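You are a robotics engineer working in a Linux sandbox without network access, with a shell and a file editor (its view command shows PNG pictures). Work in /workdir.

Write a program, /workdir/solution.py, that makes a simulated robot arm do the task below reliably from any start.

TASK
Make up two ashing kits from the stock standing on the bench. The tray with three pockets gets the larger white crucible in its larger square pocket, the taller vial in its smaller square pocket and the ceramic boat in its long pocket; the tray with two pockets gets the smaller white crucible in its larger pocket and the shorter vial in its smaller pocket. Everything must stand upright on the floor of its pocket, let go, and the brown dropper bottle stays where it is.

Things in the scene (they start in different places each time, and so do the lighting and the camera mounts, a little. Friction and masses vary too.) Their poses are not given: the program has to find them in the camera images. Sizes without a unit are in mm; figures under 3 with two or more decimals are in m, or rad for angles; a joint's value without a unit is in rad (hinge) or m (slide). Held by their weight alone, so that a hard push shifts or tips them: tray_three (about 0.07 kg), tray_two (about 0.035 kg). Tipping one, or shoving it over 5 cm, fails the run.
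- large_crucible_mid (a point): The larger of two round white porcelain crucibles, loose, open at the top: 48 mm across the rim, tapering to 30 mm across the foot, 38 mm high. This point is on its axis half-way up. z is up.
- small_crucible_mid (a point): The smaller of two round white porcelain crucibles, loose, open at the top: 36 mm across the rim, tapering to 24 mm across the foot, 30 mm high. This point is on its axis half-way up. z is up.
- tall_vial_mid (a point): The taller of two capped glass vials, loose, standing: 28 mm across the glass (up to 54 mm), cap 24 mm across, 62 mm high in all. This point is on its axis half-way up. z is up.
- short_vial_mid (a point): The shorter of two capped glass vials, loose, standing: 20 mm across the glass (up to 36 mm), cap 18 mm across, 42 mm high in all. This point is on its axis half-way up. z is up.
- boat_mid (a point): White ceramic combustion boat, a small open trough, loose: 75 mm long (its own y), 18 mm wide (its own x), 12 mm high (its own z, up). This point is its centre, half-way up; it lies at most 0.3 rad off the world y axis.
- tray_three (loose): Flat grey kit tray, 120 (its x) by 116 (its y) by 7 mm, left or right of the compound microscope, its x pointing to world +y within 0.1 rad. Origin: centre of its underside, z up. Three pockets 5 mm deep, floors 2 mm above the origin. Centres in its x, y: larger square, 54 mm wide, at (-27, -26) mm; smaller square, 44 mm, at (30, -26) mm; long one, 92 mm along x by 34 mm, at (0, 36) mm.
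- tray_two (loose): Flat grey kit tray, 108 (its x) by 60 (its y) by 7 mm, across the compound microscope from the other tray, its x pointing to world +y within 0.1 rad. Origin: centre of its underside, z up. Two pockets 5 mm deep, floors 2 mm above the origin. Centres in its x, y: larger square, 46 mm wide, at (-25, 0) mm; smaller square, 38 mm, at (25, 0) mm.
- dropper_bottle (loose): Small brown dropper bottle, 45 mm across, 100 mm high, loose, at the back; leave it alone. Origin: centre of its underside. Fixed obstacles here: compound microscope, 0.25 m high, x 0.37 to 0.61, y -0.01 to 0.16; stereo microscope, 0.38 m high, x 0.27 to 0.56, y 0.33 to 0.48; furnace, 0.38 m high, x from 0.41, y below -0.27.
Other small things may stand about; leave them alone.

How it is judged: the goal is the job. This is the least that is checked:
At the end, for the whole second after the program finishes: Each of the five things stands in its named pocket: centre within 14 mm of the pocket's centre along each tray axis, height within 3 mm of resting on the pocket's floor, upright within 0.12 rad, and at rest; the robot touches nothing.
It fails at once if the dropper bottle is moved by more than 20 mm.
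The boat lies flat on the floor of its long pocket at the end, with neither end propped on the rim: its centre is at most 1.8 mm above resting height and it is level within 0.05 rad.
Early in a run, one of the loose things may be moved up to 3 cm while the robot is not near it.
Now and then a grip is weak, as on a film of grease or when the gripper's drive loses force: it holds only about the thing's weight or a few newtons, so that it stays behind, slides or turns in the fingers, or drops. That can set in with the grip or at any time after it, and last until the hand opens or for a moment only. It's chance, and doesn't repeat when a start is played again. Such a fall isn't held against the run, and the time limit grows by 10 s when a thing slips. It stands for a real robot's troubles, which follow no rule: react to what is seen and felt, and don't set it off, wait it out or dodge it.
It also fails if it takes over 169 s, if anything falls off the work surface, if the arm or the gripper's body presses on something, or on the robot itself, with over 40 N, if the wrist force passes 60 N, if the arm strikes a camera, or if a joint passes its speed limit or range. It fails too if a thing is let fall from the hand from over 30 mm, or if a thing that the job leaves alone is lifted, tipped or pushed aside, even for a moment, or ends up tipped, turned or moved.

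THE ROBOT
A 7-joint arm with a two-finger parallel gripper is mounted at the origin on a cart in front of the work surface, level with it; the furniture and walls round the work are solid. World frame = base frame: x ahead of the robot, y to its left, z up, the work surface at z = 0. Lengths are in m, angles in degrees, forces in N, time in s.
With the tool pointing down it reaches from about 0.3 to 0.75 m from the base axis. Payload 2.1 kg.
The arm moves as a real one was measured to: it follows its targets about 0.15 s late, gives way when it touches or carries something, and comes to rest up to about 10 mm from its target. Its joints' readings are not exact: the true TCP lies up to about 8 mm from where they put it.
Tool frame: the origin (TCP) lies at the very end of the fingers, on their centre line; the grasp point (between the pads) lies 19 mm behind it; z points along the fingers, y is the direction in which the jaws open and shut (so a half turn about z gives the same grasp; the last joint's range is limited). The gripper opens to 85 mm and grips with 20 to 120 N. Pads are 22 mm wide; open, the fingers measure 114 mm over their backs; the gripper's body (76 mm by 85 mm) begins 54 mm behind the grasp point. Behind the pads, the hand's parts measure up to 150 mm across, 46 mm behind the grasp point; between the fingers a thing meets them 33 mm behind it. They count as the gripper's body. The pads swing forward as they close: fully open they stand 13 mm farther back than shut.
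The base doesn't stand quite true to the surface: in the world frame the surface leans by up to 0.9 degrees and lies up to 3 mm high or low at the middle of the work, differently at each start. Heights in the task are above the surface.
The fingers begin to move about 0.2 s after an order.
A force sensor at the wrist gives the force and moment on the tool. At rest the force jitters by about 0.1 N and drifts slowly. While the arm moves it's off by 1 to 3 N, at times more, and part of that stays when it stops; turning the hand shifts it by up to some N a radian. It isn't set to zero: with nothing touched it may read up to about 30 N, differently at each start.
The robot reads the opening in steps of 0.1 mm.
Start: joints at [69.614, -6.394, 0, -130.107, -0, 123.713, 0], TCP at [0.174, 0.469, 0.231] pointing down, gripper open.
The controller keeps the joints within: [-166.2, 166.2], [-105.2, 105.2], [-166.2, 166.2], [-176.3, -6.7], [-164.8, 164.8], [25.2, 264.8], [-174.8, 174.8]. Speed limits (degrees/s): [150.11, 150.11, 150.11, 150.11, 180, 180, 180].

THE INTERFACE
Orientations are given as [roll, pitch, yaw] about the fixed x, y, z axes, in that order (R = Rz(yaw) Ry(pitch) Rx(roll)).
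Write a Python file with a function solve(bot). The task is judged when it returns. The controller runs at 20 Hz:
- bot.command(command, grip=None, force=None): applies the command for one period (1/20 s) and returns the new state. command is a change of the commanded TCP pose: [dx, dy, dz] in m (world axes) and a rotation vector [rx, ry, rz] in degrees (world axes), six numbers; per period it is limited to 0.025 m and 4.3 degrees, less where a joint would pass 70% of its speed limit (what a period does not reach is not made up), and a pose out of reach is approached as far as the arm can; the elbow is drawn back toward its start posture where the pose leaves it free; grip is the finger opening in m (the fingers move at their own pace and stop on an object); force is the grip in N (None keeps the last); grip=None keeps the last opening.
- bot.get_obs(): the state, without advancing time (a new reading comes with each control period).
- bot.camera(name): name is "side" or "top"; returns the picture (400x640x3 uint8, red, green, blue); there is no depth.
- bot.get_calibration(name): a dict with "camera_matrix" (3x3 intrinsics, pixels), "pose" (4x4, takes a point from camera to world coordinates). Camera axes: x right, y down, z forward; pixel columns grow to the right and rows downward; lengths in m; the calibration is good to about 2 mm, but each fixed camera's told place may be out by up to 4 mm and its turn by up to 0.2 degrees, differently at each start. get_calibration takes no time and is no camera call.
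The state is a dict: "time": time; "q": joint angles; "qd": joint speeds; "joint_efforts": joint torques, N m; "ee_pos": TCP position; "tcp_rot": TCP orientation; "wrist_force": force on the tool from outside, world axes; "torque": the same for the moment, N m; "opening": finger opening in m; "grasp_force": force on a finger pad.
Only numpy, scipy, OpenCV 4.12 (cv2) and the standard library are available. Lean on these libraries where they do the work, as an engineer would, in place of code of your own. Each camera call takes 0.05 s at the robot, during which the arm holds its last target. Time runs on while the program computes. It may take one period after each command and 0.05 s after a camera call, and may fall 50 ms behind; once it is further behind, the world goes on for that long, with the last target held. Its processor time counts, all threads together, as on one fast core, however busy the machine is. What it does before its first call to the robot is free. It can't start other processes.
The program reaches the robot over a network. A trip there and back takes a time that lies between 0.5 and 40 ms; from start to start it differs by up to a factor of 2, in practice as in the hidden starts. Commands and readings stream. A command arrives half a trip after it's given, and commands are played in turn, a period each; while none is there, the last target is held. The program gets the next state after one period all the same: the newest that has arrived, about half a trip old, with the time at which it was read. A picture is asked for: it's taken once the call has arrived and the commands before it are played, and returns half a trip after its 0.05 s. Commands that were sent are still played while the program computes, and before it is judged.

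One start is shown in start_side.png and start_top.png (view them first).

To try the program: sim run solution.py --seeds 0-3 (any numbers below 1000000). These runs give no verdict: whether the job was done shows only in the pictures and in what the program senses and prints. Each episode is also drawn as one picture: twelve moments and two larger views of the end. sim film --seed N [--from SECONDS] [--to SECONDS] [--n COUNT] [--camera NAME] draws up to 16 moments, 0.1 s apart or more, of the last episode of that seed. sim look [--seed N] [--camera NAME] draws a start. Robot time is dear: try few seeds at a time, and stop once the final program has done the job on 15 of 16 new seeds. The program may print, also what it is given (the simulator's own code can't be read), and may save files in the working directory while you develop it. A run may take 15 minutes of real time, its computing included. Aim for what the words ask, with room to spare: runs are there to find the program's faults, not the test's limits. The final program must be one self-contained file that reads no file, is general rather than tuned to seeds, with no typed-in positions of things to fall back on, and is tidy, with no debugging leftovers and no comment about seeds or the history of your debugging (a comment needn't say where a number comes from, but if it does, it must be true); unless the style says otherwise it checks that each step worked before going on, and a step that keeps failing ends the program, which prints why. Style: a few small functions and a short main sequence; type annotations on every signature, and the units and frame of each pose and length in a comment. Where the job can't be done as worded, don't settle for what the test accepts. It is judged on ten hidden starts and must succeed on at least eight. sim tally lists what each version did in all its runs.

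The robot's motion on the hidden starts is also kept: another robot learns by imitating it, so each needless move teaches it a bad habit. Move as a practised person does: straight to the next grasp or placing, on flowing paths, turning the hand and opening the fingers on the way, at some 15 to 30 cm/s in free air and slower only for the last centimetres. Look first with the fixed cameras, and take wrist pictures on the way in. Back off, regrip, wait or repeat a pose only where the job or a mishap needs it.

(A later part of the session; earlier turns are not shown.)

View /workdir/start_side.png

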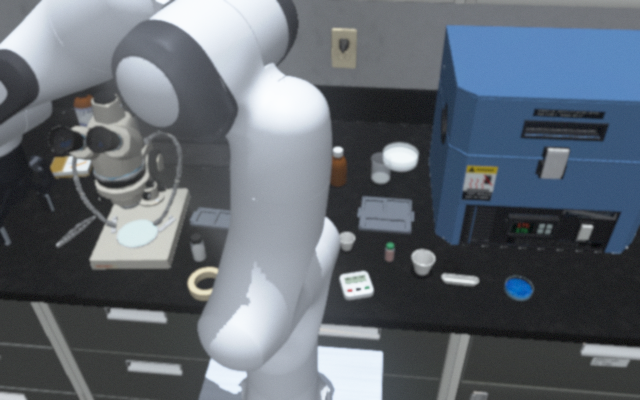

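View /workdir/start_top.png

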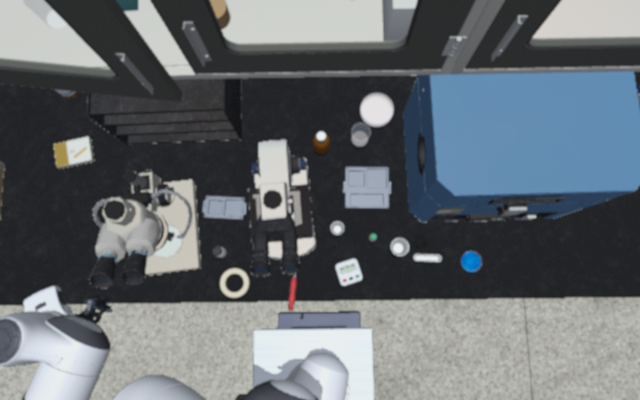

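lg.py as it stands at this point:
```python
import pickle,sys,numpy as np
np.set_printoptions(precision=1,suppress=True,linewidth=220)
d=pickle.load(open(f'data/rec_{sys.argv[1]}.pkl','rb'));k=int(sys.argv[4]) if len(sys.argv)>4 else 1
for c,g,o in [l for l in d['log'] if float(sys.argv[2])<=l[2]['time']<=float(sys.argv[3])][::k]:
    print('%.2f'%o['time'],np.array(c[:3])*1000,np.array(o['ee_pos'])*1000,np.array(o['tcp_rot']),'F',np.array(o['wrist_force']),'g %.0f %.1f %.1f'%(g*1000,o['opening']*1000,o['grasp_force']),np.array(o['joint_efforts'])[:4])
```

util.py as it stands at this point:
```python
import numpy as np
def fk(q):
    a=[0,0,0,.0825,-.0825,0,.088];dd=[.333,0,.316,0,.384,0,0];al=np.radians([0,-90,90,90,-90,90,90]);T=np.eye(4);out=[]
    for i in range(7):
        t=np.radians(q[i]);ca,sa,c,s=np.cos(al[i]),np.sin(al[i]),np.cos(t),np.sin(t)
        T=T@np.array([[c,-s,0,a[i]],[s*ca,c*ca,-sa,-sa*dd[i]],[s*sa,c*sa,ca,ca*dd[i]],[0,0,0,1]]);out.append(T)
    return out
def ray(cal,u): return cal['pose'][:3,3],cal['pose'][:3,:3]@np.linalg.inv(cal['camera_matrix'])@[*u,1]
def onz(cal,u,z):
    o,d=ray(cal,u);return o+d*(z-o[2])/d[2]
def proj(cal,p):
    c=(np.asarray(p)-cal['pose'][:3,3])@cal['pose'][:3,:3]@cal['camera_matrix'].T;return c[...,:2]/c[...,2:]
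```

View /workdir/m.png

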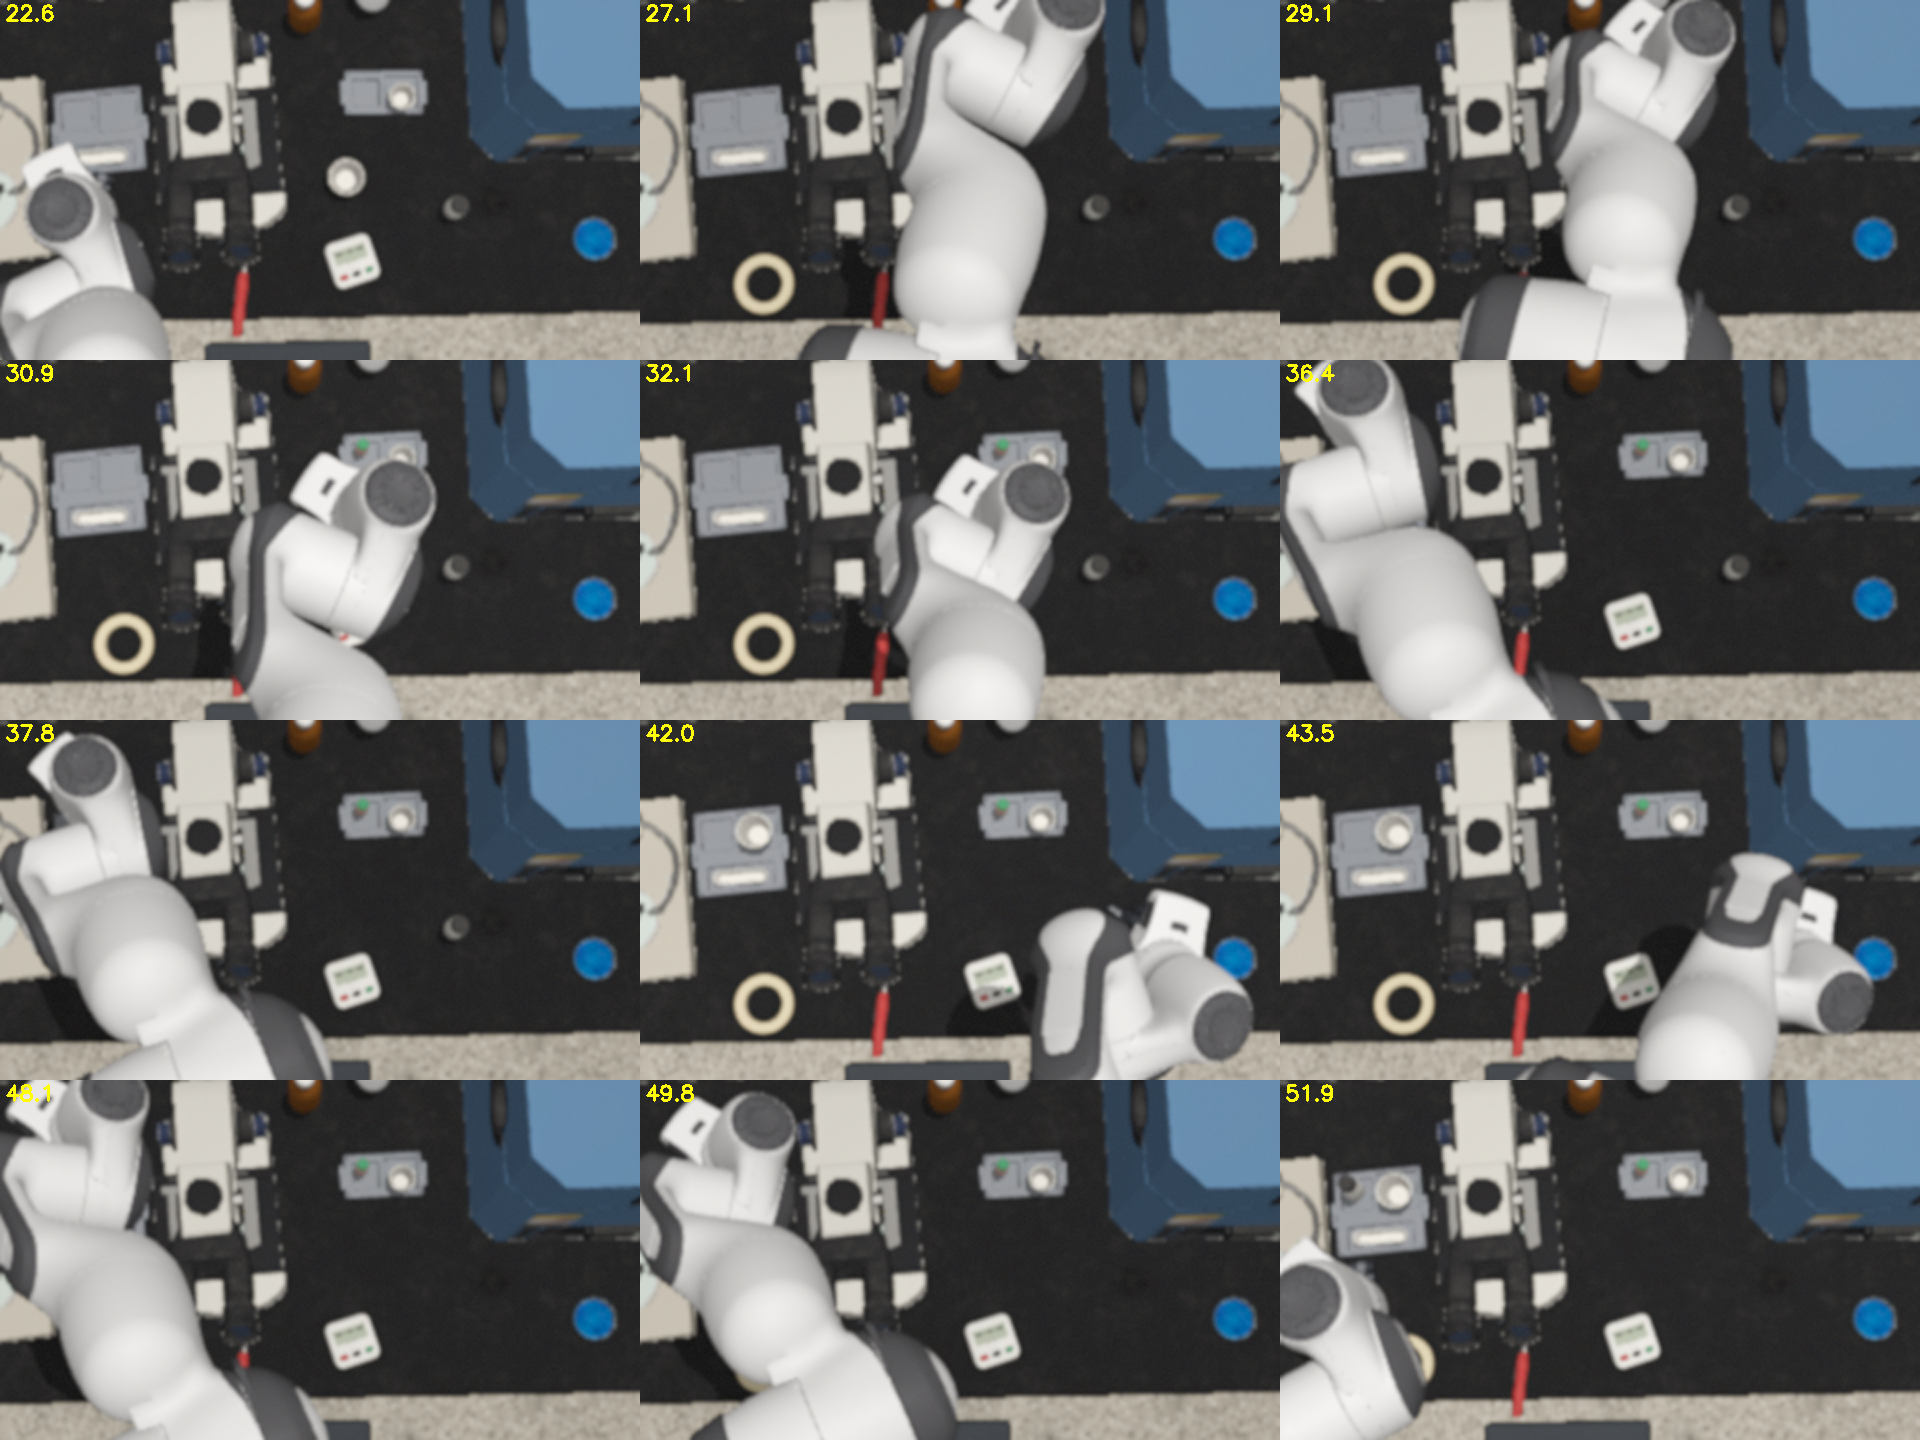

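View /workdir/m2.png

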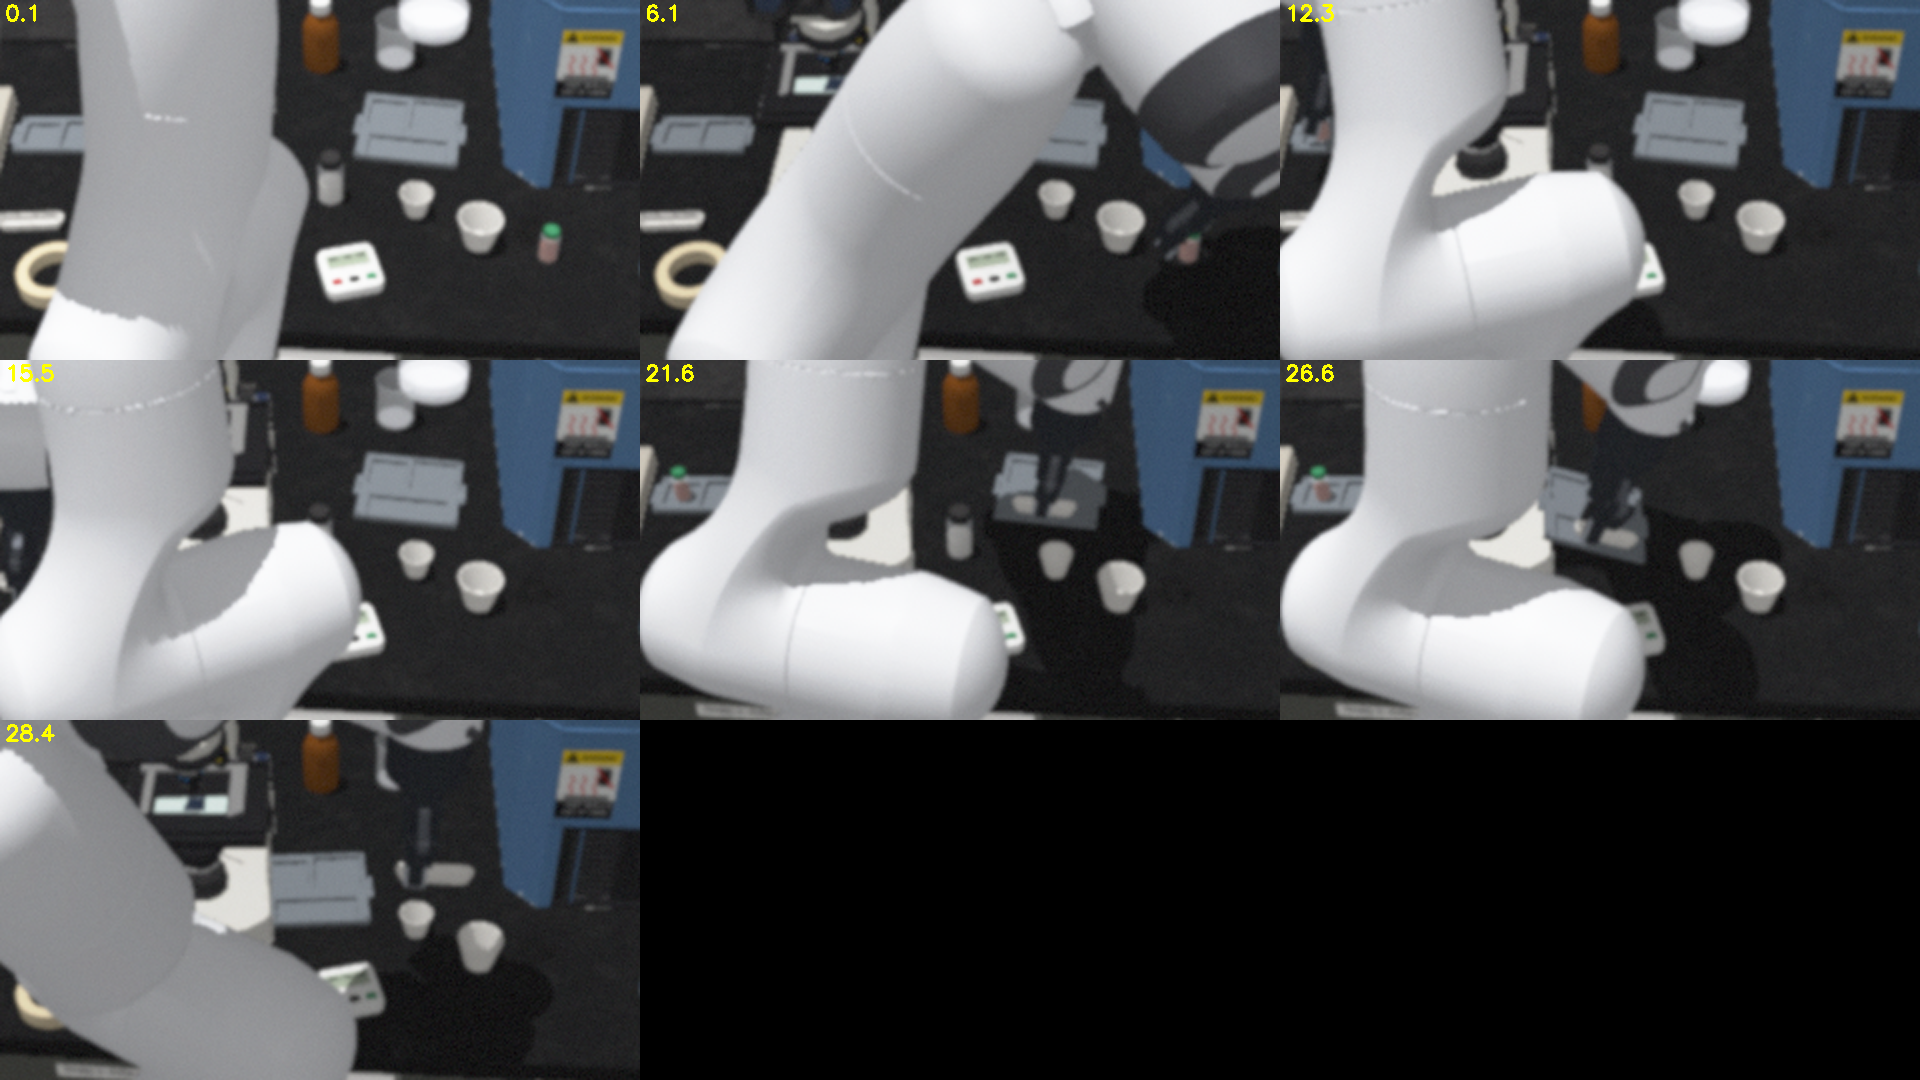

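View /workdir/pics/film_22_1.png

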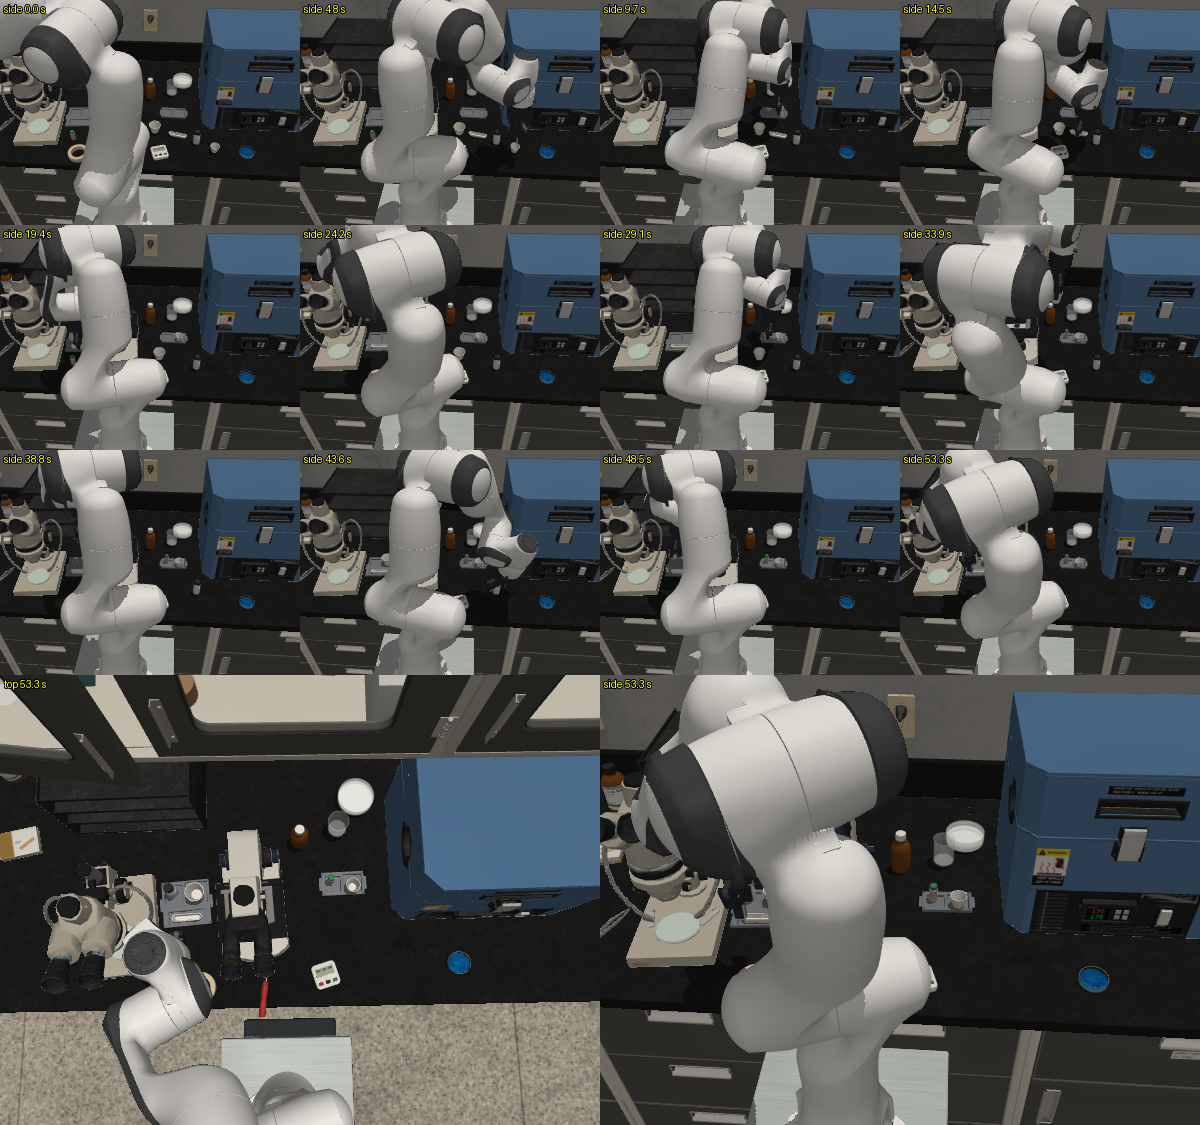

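```bash
cd /workdir; python3 lg.py 1 27.9 29.9 2; cat > ident.py <<'E'
import pickle,numpy as np,sys
from util import fk
from scipy.spatial.transform import Rotation as R
np.set_printoptions(precision=3,suppress=True,linewidth=200)
def jac(q):
    F=fk(q);p=(F[-1]@[0,0,.2804,1])[:3];return np.array([np.r_[np.cross(T[:3,2],p-T[:3,3]),T[:3,2]] for T in F]).T
for seed,t1 in((0,21),(1,99)):
    d=pickle.load(open(f'data/rec_{seed}.pkl','rb'));o0=d['pics'][1][3];p=np.array(o0['ee_pos']);r=R.from_euler('xyz',o0['tcp_rot'],degrees=True)
    X=[];Y=[];L=d['log'];QD=np.radians([l[2]['qd'] for l in L]);T=np.array([l[2]['time'] for l in L]);QDD=np.gradient(QD,T,axis=0)
    for k,(c,g,o) in enumerate(L):
        p=p+c[:3];r=R.from_rotvec(c[3:],degrees=True)*r
        if o['time']>t1 or o['ee_pos'][2]<.025: continue
        e=np.r_[p-o['ee_pos'],(r*R.from_euler('xyz',o['tcp_rot'],degrees=True).inv()).as_rotvec()];J=jac(o['q']);w=np.array([1,1,1,.3,.3,.3])
        X.append(np.c_[J*np.tanh(QD[k]/.004),J*QD[k],J*QDD[k]]*w[:,None]);Y.append(e*w)
    X=np.array(X);Y=np.array(Y)
    for n in(14,21):
        a=np.linalg.lstsq(X[...,:n].reshape(-1,n),Y.ravel(),rcond=None)[0];res=Y-X[...,:n]@a
        print(seed,'fric mrad',a[:7]*1000,'lag',a[7:14],'acc',a[14:],'res mm',res.std(0)*1000)
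    Z=X[...,7:14].sum(-1).ravel();b=Z@Y.ravel()/(Z@Z);print('lag only',b,(Y.ravel()-b*Z).reshape(-1,6).std(0)*1000)
E
python3 ident.py
```

```text
27.91 [-0.2 -0.1 -1.2] [ 538.2 -122.7   31.8] [179.7  -6.2  89.9] F [ 1.4 -6.7 -3.5] g 0 19.0 14.1 [ -1.  -37.5  -1.1  18.3]
28.01 [-0.2 -0.1 -1.2] [ 538.1 -122.4   29.6] [179.7  -6.3  89.9] F [ 1.7 -6.7 -3.2] g 0 19.0 14.1 [ -1.  -37.5  -1.   18.3]
28.11 [-0.2 -0.2 -1.2] [ 538.  -122.2   27.5] [179.7  -6.4  89.8] F [ 1.7 -6.4 -3.1] g 0 19.0 14.1 [ -1.  -37.5  -0.9  18.2]
28.21 [-0.1 -0.2 -1.2] [ 537.9 -122.    25.3] [179.7  -6.5  89.8] F [ 1.5 -6.4 -3.3] g 0 19.0 14.1 [ -1.  -37.6  -0.8  18.2]
28.31 [-0.1 -0.2 -1.2] [ 537.7 -121.8   22.9] [179.7  -6.5  89.7] F [ 1.5 -6.7 -3.3] g 0 19.0 14.1 [ -1.  -37.7  -0.7  18.2]
28.41 [-0.1 -0.3 -1.2] [ 537.7 -121.5   20.8] [179.6  -6.6  89.7] F [ 1.4 -6.9 -1.8] g 0 19.0 14.3 [ -1.1 -37.4  -0.6  18. ]
28.51 [-0.1 -0.3 -1.2] [ 537.6 -121.7   19.5] [179.6  -6.6  89.8] F [ 1.9 -6.6 -1.2] g 0 19.0 14.2 [ -1.  -36.8  -0.5  17.7]
28.61 [-0.1 -0.2 -1.2] [ 537.6 -122.1   18. ] [179.6  -6.4  90.1] F [ 1.9 -6.8 -1.4] g 0 19.2 14.2 [ -1.1 -36.6  -0.5  17.6]
28.71 [-0.1 -0.2 -1.2] [ 537.3 -122.6   15.9] [179.6  -6.3  90.3] F [ 1.6 -6.7 -1.5] g 0 19.2 14.1 [ -1.1 -36.8  -0.5  17.6]
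28.81 [-0.  -0.1 -1.2] [ 536.8 -123.    13.4] [179.7  -6.1  90.6] F [ 2.2 -6.4 -1.5] g 0 19.2 14.1 [ -1.1 -37.   -0.4  17.8]
28.91 [ 0.1 -0.  -1. ] [ 536.5 -123.4   11.3] [179.7  -6.   90.8] F [ 1.  -6.4  5.5] g 0 19.3 15.5 [ -1.2 -36.1  -0.3  17.4]
29.01 [0.  0.  6.4] [ 536.9 -123.5   11.3] [179.7  -6.   90.8] F [ 1.6 -6.3  2.5] g 32 19.3 13.9 [ -1.1 -35.2  -0.2  17. ]
29.23 [ 0.1 -0.   0. ] [ 537.4 -124.2   11.7] [179.7  -5.8  90.7] F [ 1.7 -6.6 -3.1] g 32 27.7 0.1 [ -1.1 -37.9  -0.1  18.2]
29.33 [0.3 0.  0.2] [ 537.2 -124.1   11.4] [179.8  -5.8  90.7] F [ 1.4 -6.7 -3.3] g 32 32.1 0.0 [ -1.1 -38.2  -0.1  18.4]
29.43 [0.3 0.  2.2] [ 537.  -124.1   11.2] [179.8  -5.8  90.6] F [ 1.8 -6.5 -2.8] g 32 32.1 0.2 [ -1.  -38.5  -0.   18.7]
29.53 [0.2 0.  6.5] [ 537.4 -124.3   11.5] [179.8  -5.7  90.6] F [ 1.4 -6.5 -3.5] g 32 32.1 0.0 [ -1.  -40.5   0.   19.7]
29.63 [ 0.   0.  10.8] [ 540.3 -125.2   13.5] [179.6  -5.6  90.6] F [ 1.7 -6.8 -4.5] g 32 32.1 0.1 [ -0.9 -44.7  -0.   20.7]
29.73 [-0.4  0.2 12.9] [ 546.8 -127.2   22. ] [178.8  -5.1  90.6] F [ 1.6 -6.  -5. ] g 72 32.1 0.1 [ -1.  -47.6  -0.1  21.8]
29.83 [-2.5  0.7 11.3] [ 552.4 -127.7   41.3] [178.3  -5.   90.6] F [ 1.9 -6.6 -4.6] g 72 32.1 0.0 [ -1.2 -46.5  -0.6  21.8]
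0 fric mrad [ 4.981 12.184  0.4   -0.602 18.799 21.016 17.995] lag [0.15  0.15  0.147 0.159 0.109 0.179 0.154] acc [] res mm [5.207 6.629 7.207 4.763 4.994 2.448]
0 fric mrad [ 5.696 10.674  0.681 -1.595 17.84  20.005 17.243] lag [0.149 0.154 0.146 0.166 0.109 0.181 0.154] acc [0.004 0.014 0.004 0.012 0.008 0.013 0.008] res mm [4.209 5.981 4.817 4.588 4.136 2.379]
lag only 0.1622878847062359 [8.592 6.899 7.47  5.417 7.126 4.172]
1 fric mrad [ 2.222  5.179  2.42   2.877 15.065 18.717 11.719] lag [0.142 0.16  0.141 0.153 0.163 0.179 0.182] acc [] res mm [6.28  4.999 7.037 3.887 5.029 3.189]
1 fric mrad [ 2.858  4.022  2.297  1.591 14.505 15.037 12.009] lag [0.142 0.163 0.14  0.159 0.163 0.184 0.182] acc [0.005 0.014 0.005 0.012 0.002 0.015 0.006] res mm [5.343 4.207 4.155 3.911 4.241 2.97 ]
lag only 0.1653227785716 [9.448 5.967 7.454 4.872 7.226 5.776]
```

```bash
cd /workdir; python3 - <<'E'
s=open('ident.py').read()
s=s.replace("    X=np.array(X);Y=np.array(Y)\n","    X=np.array(X);Y=np.array(Y);X0,Y0=X,Y;X=X[10:]-X[:-10];Y=Y[10:]-Y[:-10]\n")
s=s.replace("J*np.tanh(QD[k]/.004)","J*SG[k]").replace("    for k,(c,g,o) in enumerate(L):","    SG=[np.zeros(7)]\n    for v in QD: SG.append(np.clip(SG[-1]+v*.05/.0005,-1,1))\n    SG=SG[1:]\n    for k,(c,g,o) in enumerate(L):")
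s+="    print(((Y0-X0@a)[::40]*1000).round(1))\n"
open('ident.py','w').write(s)
E
python3 ident.py; python3 lg.py 1 21.5 27.9 4
```

```text
0 fric mrad [ 4.596 10.192  0.201  0.228 15.096 16.486 16.686] lag [0.125 0.144 0.125 0.14  0.108 0.178 0.146] acc [] res mm [ 7.693  7.643 10.059  5.524  7.912  3.159]
0 fric mrad [ 4.835  3.77   0.53  -0.058 11.699  6.679 12.067] lag [0.123 0.153 0.124 0.151 0.111 0.185 0.151] acc [0.008 0.016 0.008 0.014 0.012 0.018 0.012] res mm [6.127 5.933 6.224 5.285 5.999 3.126]
lag only 0.1422820152498505 [10.667  8.782 10.399  6.805  9.602  5.172]
[[ -0.    0.1   0.2   0.2  -0.   -0.1]
 [ -0.7  -8.6  -3.7  -0.3  -1.7  -3.8]
 [ 11.3 -21.3  -1.6 -13.    3.2  -4.6]
 [ -8.4  -8.6   6.6  -9.3  -5.8  -4.2]
 [  4.1  -5.1  -5.    2.4  -0.2   7.9]
 [  2.6  -3.7  -6.9   1.3  -5.5  -0.4]
 [ -0.2 -18.1  -9.7  -6.   -8.9   0.7]
 [  1.9 -15.2  -5.1  -6.6   0.5  -2.7]
 [  7.4  -8.2 -10.1   2.5  -0.3  -2. ]]
1 fric mrad [ 3.105  8.611  2.064  1.583 10.097 15.631  8.829] lag [0.124 0.144 0.126 0.139 0.159 0.178 0.18 ] acc [] res mm [ 9.759  7.249 10.028  5.425  7.568  4.25 ]
1 fric mrad [2.672 2.292 1.961 0.655 9.027 5.707 6.479] lag [0.118 0.154 0.133 0.149 0.157 0.183 0.179] acc [0.01  0.017 0.01  0.015 0.006 0.018 0.009] res mm [7.634 4.931 5.737 4.969 5.521 3.499]
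lag only 0.14845749498920516 [12.518  7.979 10.896  5.665  9.213  5.716]
[[  0.    0.   -0.2  -0.1  -0.1   0.2]
 [  3.2  -2.4   2.8   3.9  -5.6  -3. ]
 [  3.6 -13.1  -7.7 -10.3  10.1  -5.2]
 [  5.1   4.8 -11.9   5.5  12.2  -2.7]
 [ -5.2   4.5  13.4   3.   -8.8  -4.9]
 [ -3.2  -2.4   4.1  -5.4   1.6  -1.3]
 [ -2.2   1.3  -3.   -1.4  -0.9   6.5]
 [ -1.4  -1.1   7.3   4.9 -14.4  -4. ]
 [ -1.1  -5.2   6.3  -0.5  -1.1   0.5]
 [ -4.6  -0.8   3.8   8.2   2.2  -0.1]
 [  3.3  -2.6  -1.6  -2.1  -5.1   2.6]
 [  5.3  -1.   -2.6   0.6  -3.6   1.1]
 [ -0.2   3.4   1.5  -5.5   2.8  -1.4]
 [  3.4   4.2  -0.6  -3.1  -0.6  -0.6]
 [  1.9   0.9   6.7   1.3  -3.7   3.9]
 [ -8.   -2.7  -1.    1.6  -1.1  -5.8]
 [  3.  -12.   -4.1  -6.8   0.6  -3.6]
 [ -2.6   0.2   4.7  -2.4   3.7   3.4]
 [  6.7   8.   -3.6   3.4  -1.4   4.8]
 [-13.6  -8.7  -3.6 -11.1  -3.5  -2.2]]
21.52 [ 0.   0.7 -4.2] [355.2 248.5  76.8] [179.3  -6.4  71.2] F [ 0.7 -7.1 -3. ] g 44 44.0 0.0 [  1.1 -21.1  -0.8  18.2]
21.73 [ 0.3  0.4 -2.8] [354.9 251.5  57.9] [179.7  -6.4  71.2] F [ 1.2 -7.7 -2.3] g 44 44.0 0.0 [  0.9 -24.3  -0.6  18. ]
21.93 [ 0.  -0.2 -2.7] [356.5 254.9  45. ] [-179.8   -6.2   71.1] F [ 1.  -7.2 -3.5] g 44 44.0 0.0 [  0.9 -25.   -0.3  16.8]
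22.12 [-0.2 -0.4 -2.2] [357.  255.4  35. ] [-179.6   -6.1   71. ] F [ 1.5 -6.7 -3.6] g 44 44.0 0.0 [  0.9 -25.2  -0.2  16.2]
22.32 [-0.1 -0.2 -0.5] [356.2 254.3  25.2] [-179.7   -6.    71.3] F [ 1.2 -7.  -3.5] g 44 44.0 0.0 [  0.9 -26.4  -0.   16.1]
22.52 [-0.1 -0.1  0. ] [356.5 253.8  20.9] [-179.8   -6.1   71.7] F [ 1.1 -7.1 -3.2] g 44 44.0 0.0 [  1.  -26.7   0.1  15.9]
22.85 [0.4 0.3 0. ] [357.  254.1  21. ] [-180.    -6.1   72. ] F [ 1.2 -6.9 -3.2] g 0 28.2 0.0 [  0.9 -26.6  -0.   15.7]
23.05 [0.6 0.4 0. ] [358.4 254.9  21.7] [179.9  -6.2  72. ] F [ 1.  -6.8 -3.6] g 0 18.4 30.6 [  1.  -26.3  -0.   16. ]
23.25 [-0.  -0.   4.1] [360.9 256.6  22.6] [179.7  -6.4  72.1] F [ 1.1 -7.  -3.5] g 0 18.9 15.8 [  0.9 -26.7  -0.   15.9]
23.45 [-0.1 -0.1 12.8] [366.4 260.1  27. ] [179.3  -6.9  72.1] F [ 0.6 -6.9 -4.6] g 0 19.0 14.1 [  1.  -33.8  -0.   17.9]
23.65 [ 0.7 -1.4 14.2] [375.9 266.2  62.7] [178.9  -7.5  72.4] F [-0.1 -6.6 -4.9] g 0 19.0 14.1 [  0.7 -32.9  -0.6  19.4]
23.85 [ 2.  -2.8 13.6] [379.7 263.5 129.3] [178.8  -7.7  72.9] F [ 1.  -6.7 -3.2] g 0 19.0 14.1 [  0.  -24.3  -1.8  20.6]
24.05 [ 2.3 -2.7 13.2] [381.7 250.3 189.6] [178.8  -7.5  73.2] F [ 1.  -6.1 -3. ] g 0 19.0 14.1 [ -0.4 -20.9  -1.7  23.4]
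24.25 [ 2.5 -2.6 13.2] [388.8 238.9 241.9] [178.9  -7.4  74.3] F [ 1.7 -7.4 -2.5] g 0 19.0 14.1 [ -0.8 -20.8  -1.4  25. ]
24.45 [ 2.5 -2.9 12.9] [398.2 229.2 294.4] [179.   -7.3  75.6] F [ 1.6 -7.2 -2.9] g 0 19.0 14.1 [ -1.2 -20.6  -1.3  25.7]
24.65 [ 1.2 -8.8  5.9] [407.6 216.7 346. ] [179.1  -7.2  76.8] F [ 1.  -5.1 -3.5] g 0 19.0 14.1 [ -2.  -19.5  -2.   24.4]
24.85 [ -0.  -13.9   0. ] [414.8 185.4 375.4] [179.6  -6.4  77.9] F [ 1.4 -5.3 -1.6] g 0 19.0 14.1 [ -2.9 -19.2  -2.7  23.2]
25.05 [ -0.2 -13.9  -0.1] [419.  128.7 377.4] [-179.4   -5.6   78.8] F [ 1.5 -6.6 -3.1] g 0 19.0 14.1 [ -1.2 -19.8   0.3  23.8]
25.25 [ -0.2 -13.7  -0.1] [418.1  71.1 376.6] [-179.1   -5.5   79.9] F [ 1.3 -7.  -3.2] g 0 19.0 14.1 [ -1.2 -17.7   1.3  24. ]
25.45 [ -0.  -13.5  -0.3] [415.5  15.9 377. ] [-179.5   -5.7   81.3] F [ 1.  -7.3 -3.8] g 0 19.0 14.1 [ -1.3 -15.6   2.   23.9]
25.65 [ 3.  -7.9 -6.4] [413.2 -37.9 374.6] [-180.    -6.    82.6] F [ 1.  -7.3 -3.5] g 0 19.0 14.1 [ -0.3 -12.8   4.   23.4]
25.85 [  6.1  -2.5 -12.4] [411.2 -72.4 360.1] [-179.5   -6.4   84.1] F [ 1.  -7.8 -1.3] g 0 19.0 14.1 [ 1.4 -7.7  5.8 20.5]
26.05 [  6.4  -2.4 -12.6] [431.8 -84.  312.1] [-179.2   -5.1   85.9] F [ 2.6 -6.7 -2.4] g 0 19.0 14.1 [ -1.1 -14.9   2.7  23.3]
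26.25 [  6.3  -2.4 -12.4] [458.1 -92.6 257.2] [-178.8   -4.4   87.3] F [ 2.9 -7.1 -3.9] g 0 19.0 14.1 [ -1.6 -21.1   1.   23.7]
26.45 [  6.3  -2.4 -12.3] [ 480.5 -102.8  207.6] [-179.1   -4.8   88.4] F [ 0.9 -6.3 -4.3] g 0 19.0 14.1 [ -1.  -24.3   0.8  24. ]
26.65 [  5.7  -1.6 -10.6] [ 504.3 -113.   162.2] [-179.6   -5.3   89.3] F [ 1.  -6.8 -3. ] g 0 19.0 14.1 [ -0.9 -27.8   0.8  23. ]
26.85 [ 0.4 -0.1 -6.5] [ 529.1 -120.6  117.7] [-179.7   -5.6   90. ] F [ 0.9 -6.9 -3.6] g 0 19.0 14.1 [ -1.1 -34.8  -1.2  21.8]
27.11 [-0.4  0.2 -5.5] [ 539.2 -122.8   77.4] [-179.3   -6.    90.3] F [ 1.1 -7.  -4.2] g 0 19.0 14.1 [ -0.9 -39.   -2.2  22.2]
27.31 [-0.5 -0.2 -4.1] [ 540.6 -122.3   67.4] [-179.6   -6.3   90.3] F [ 1.6 -6.9 -2.4] g 0 19.0 14.1 [ -1.1 -34.5  -1.4  18.2]
27.51 [-0.4 -0.1 -2.5] [ 538.5 -122.4   50.3] [-179.8   -6.4   90.1] F [ 1.5 -6.9 -3.1] g 0 19.0 14.1 [ -1.  -37.4  -1.5  19.4]
27.71 [-0.1 -0.  -1.6] [ 537.7 -123.2   37.5] [180.   -6.1  90. ] F [ 1.5 -6.7 -3.4] g 0 19.0 14.1 [ -1.  -37.9  -1.3  18.8]
```

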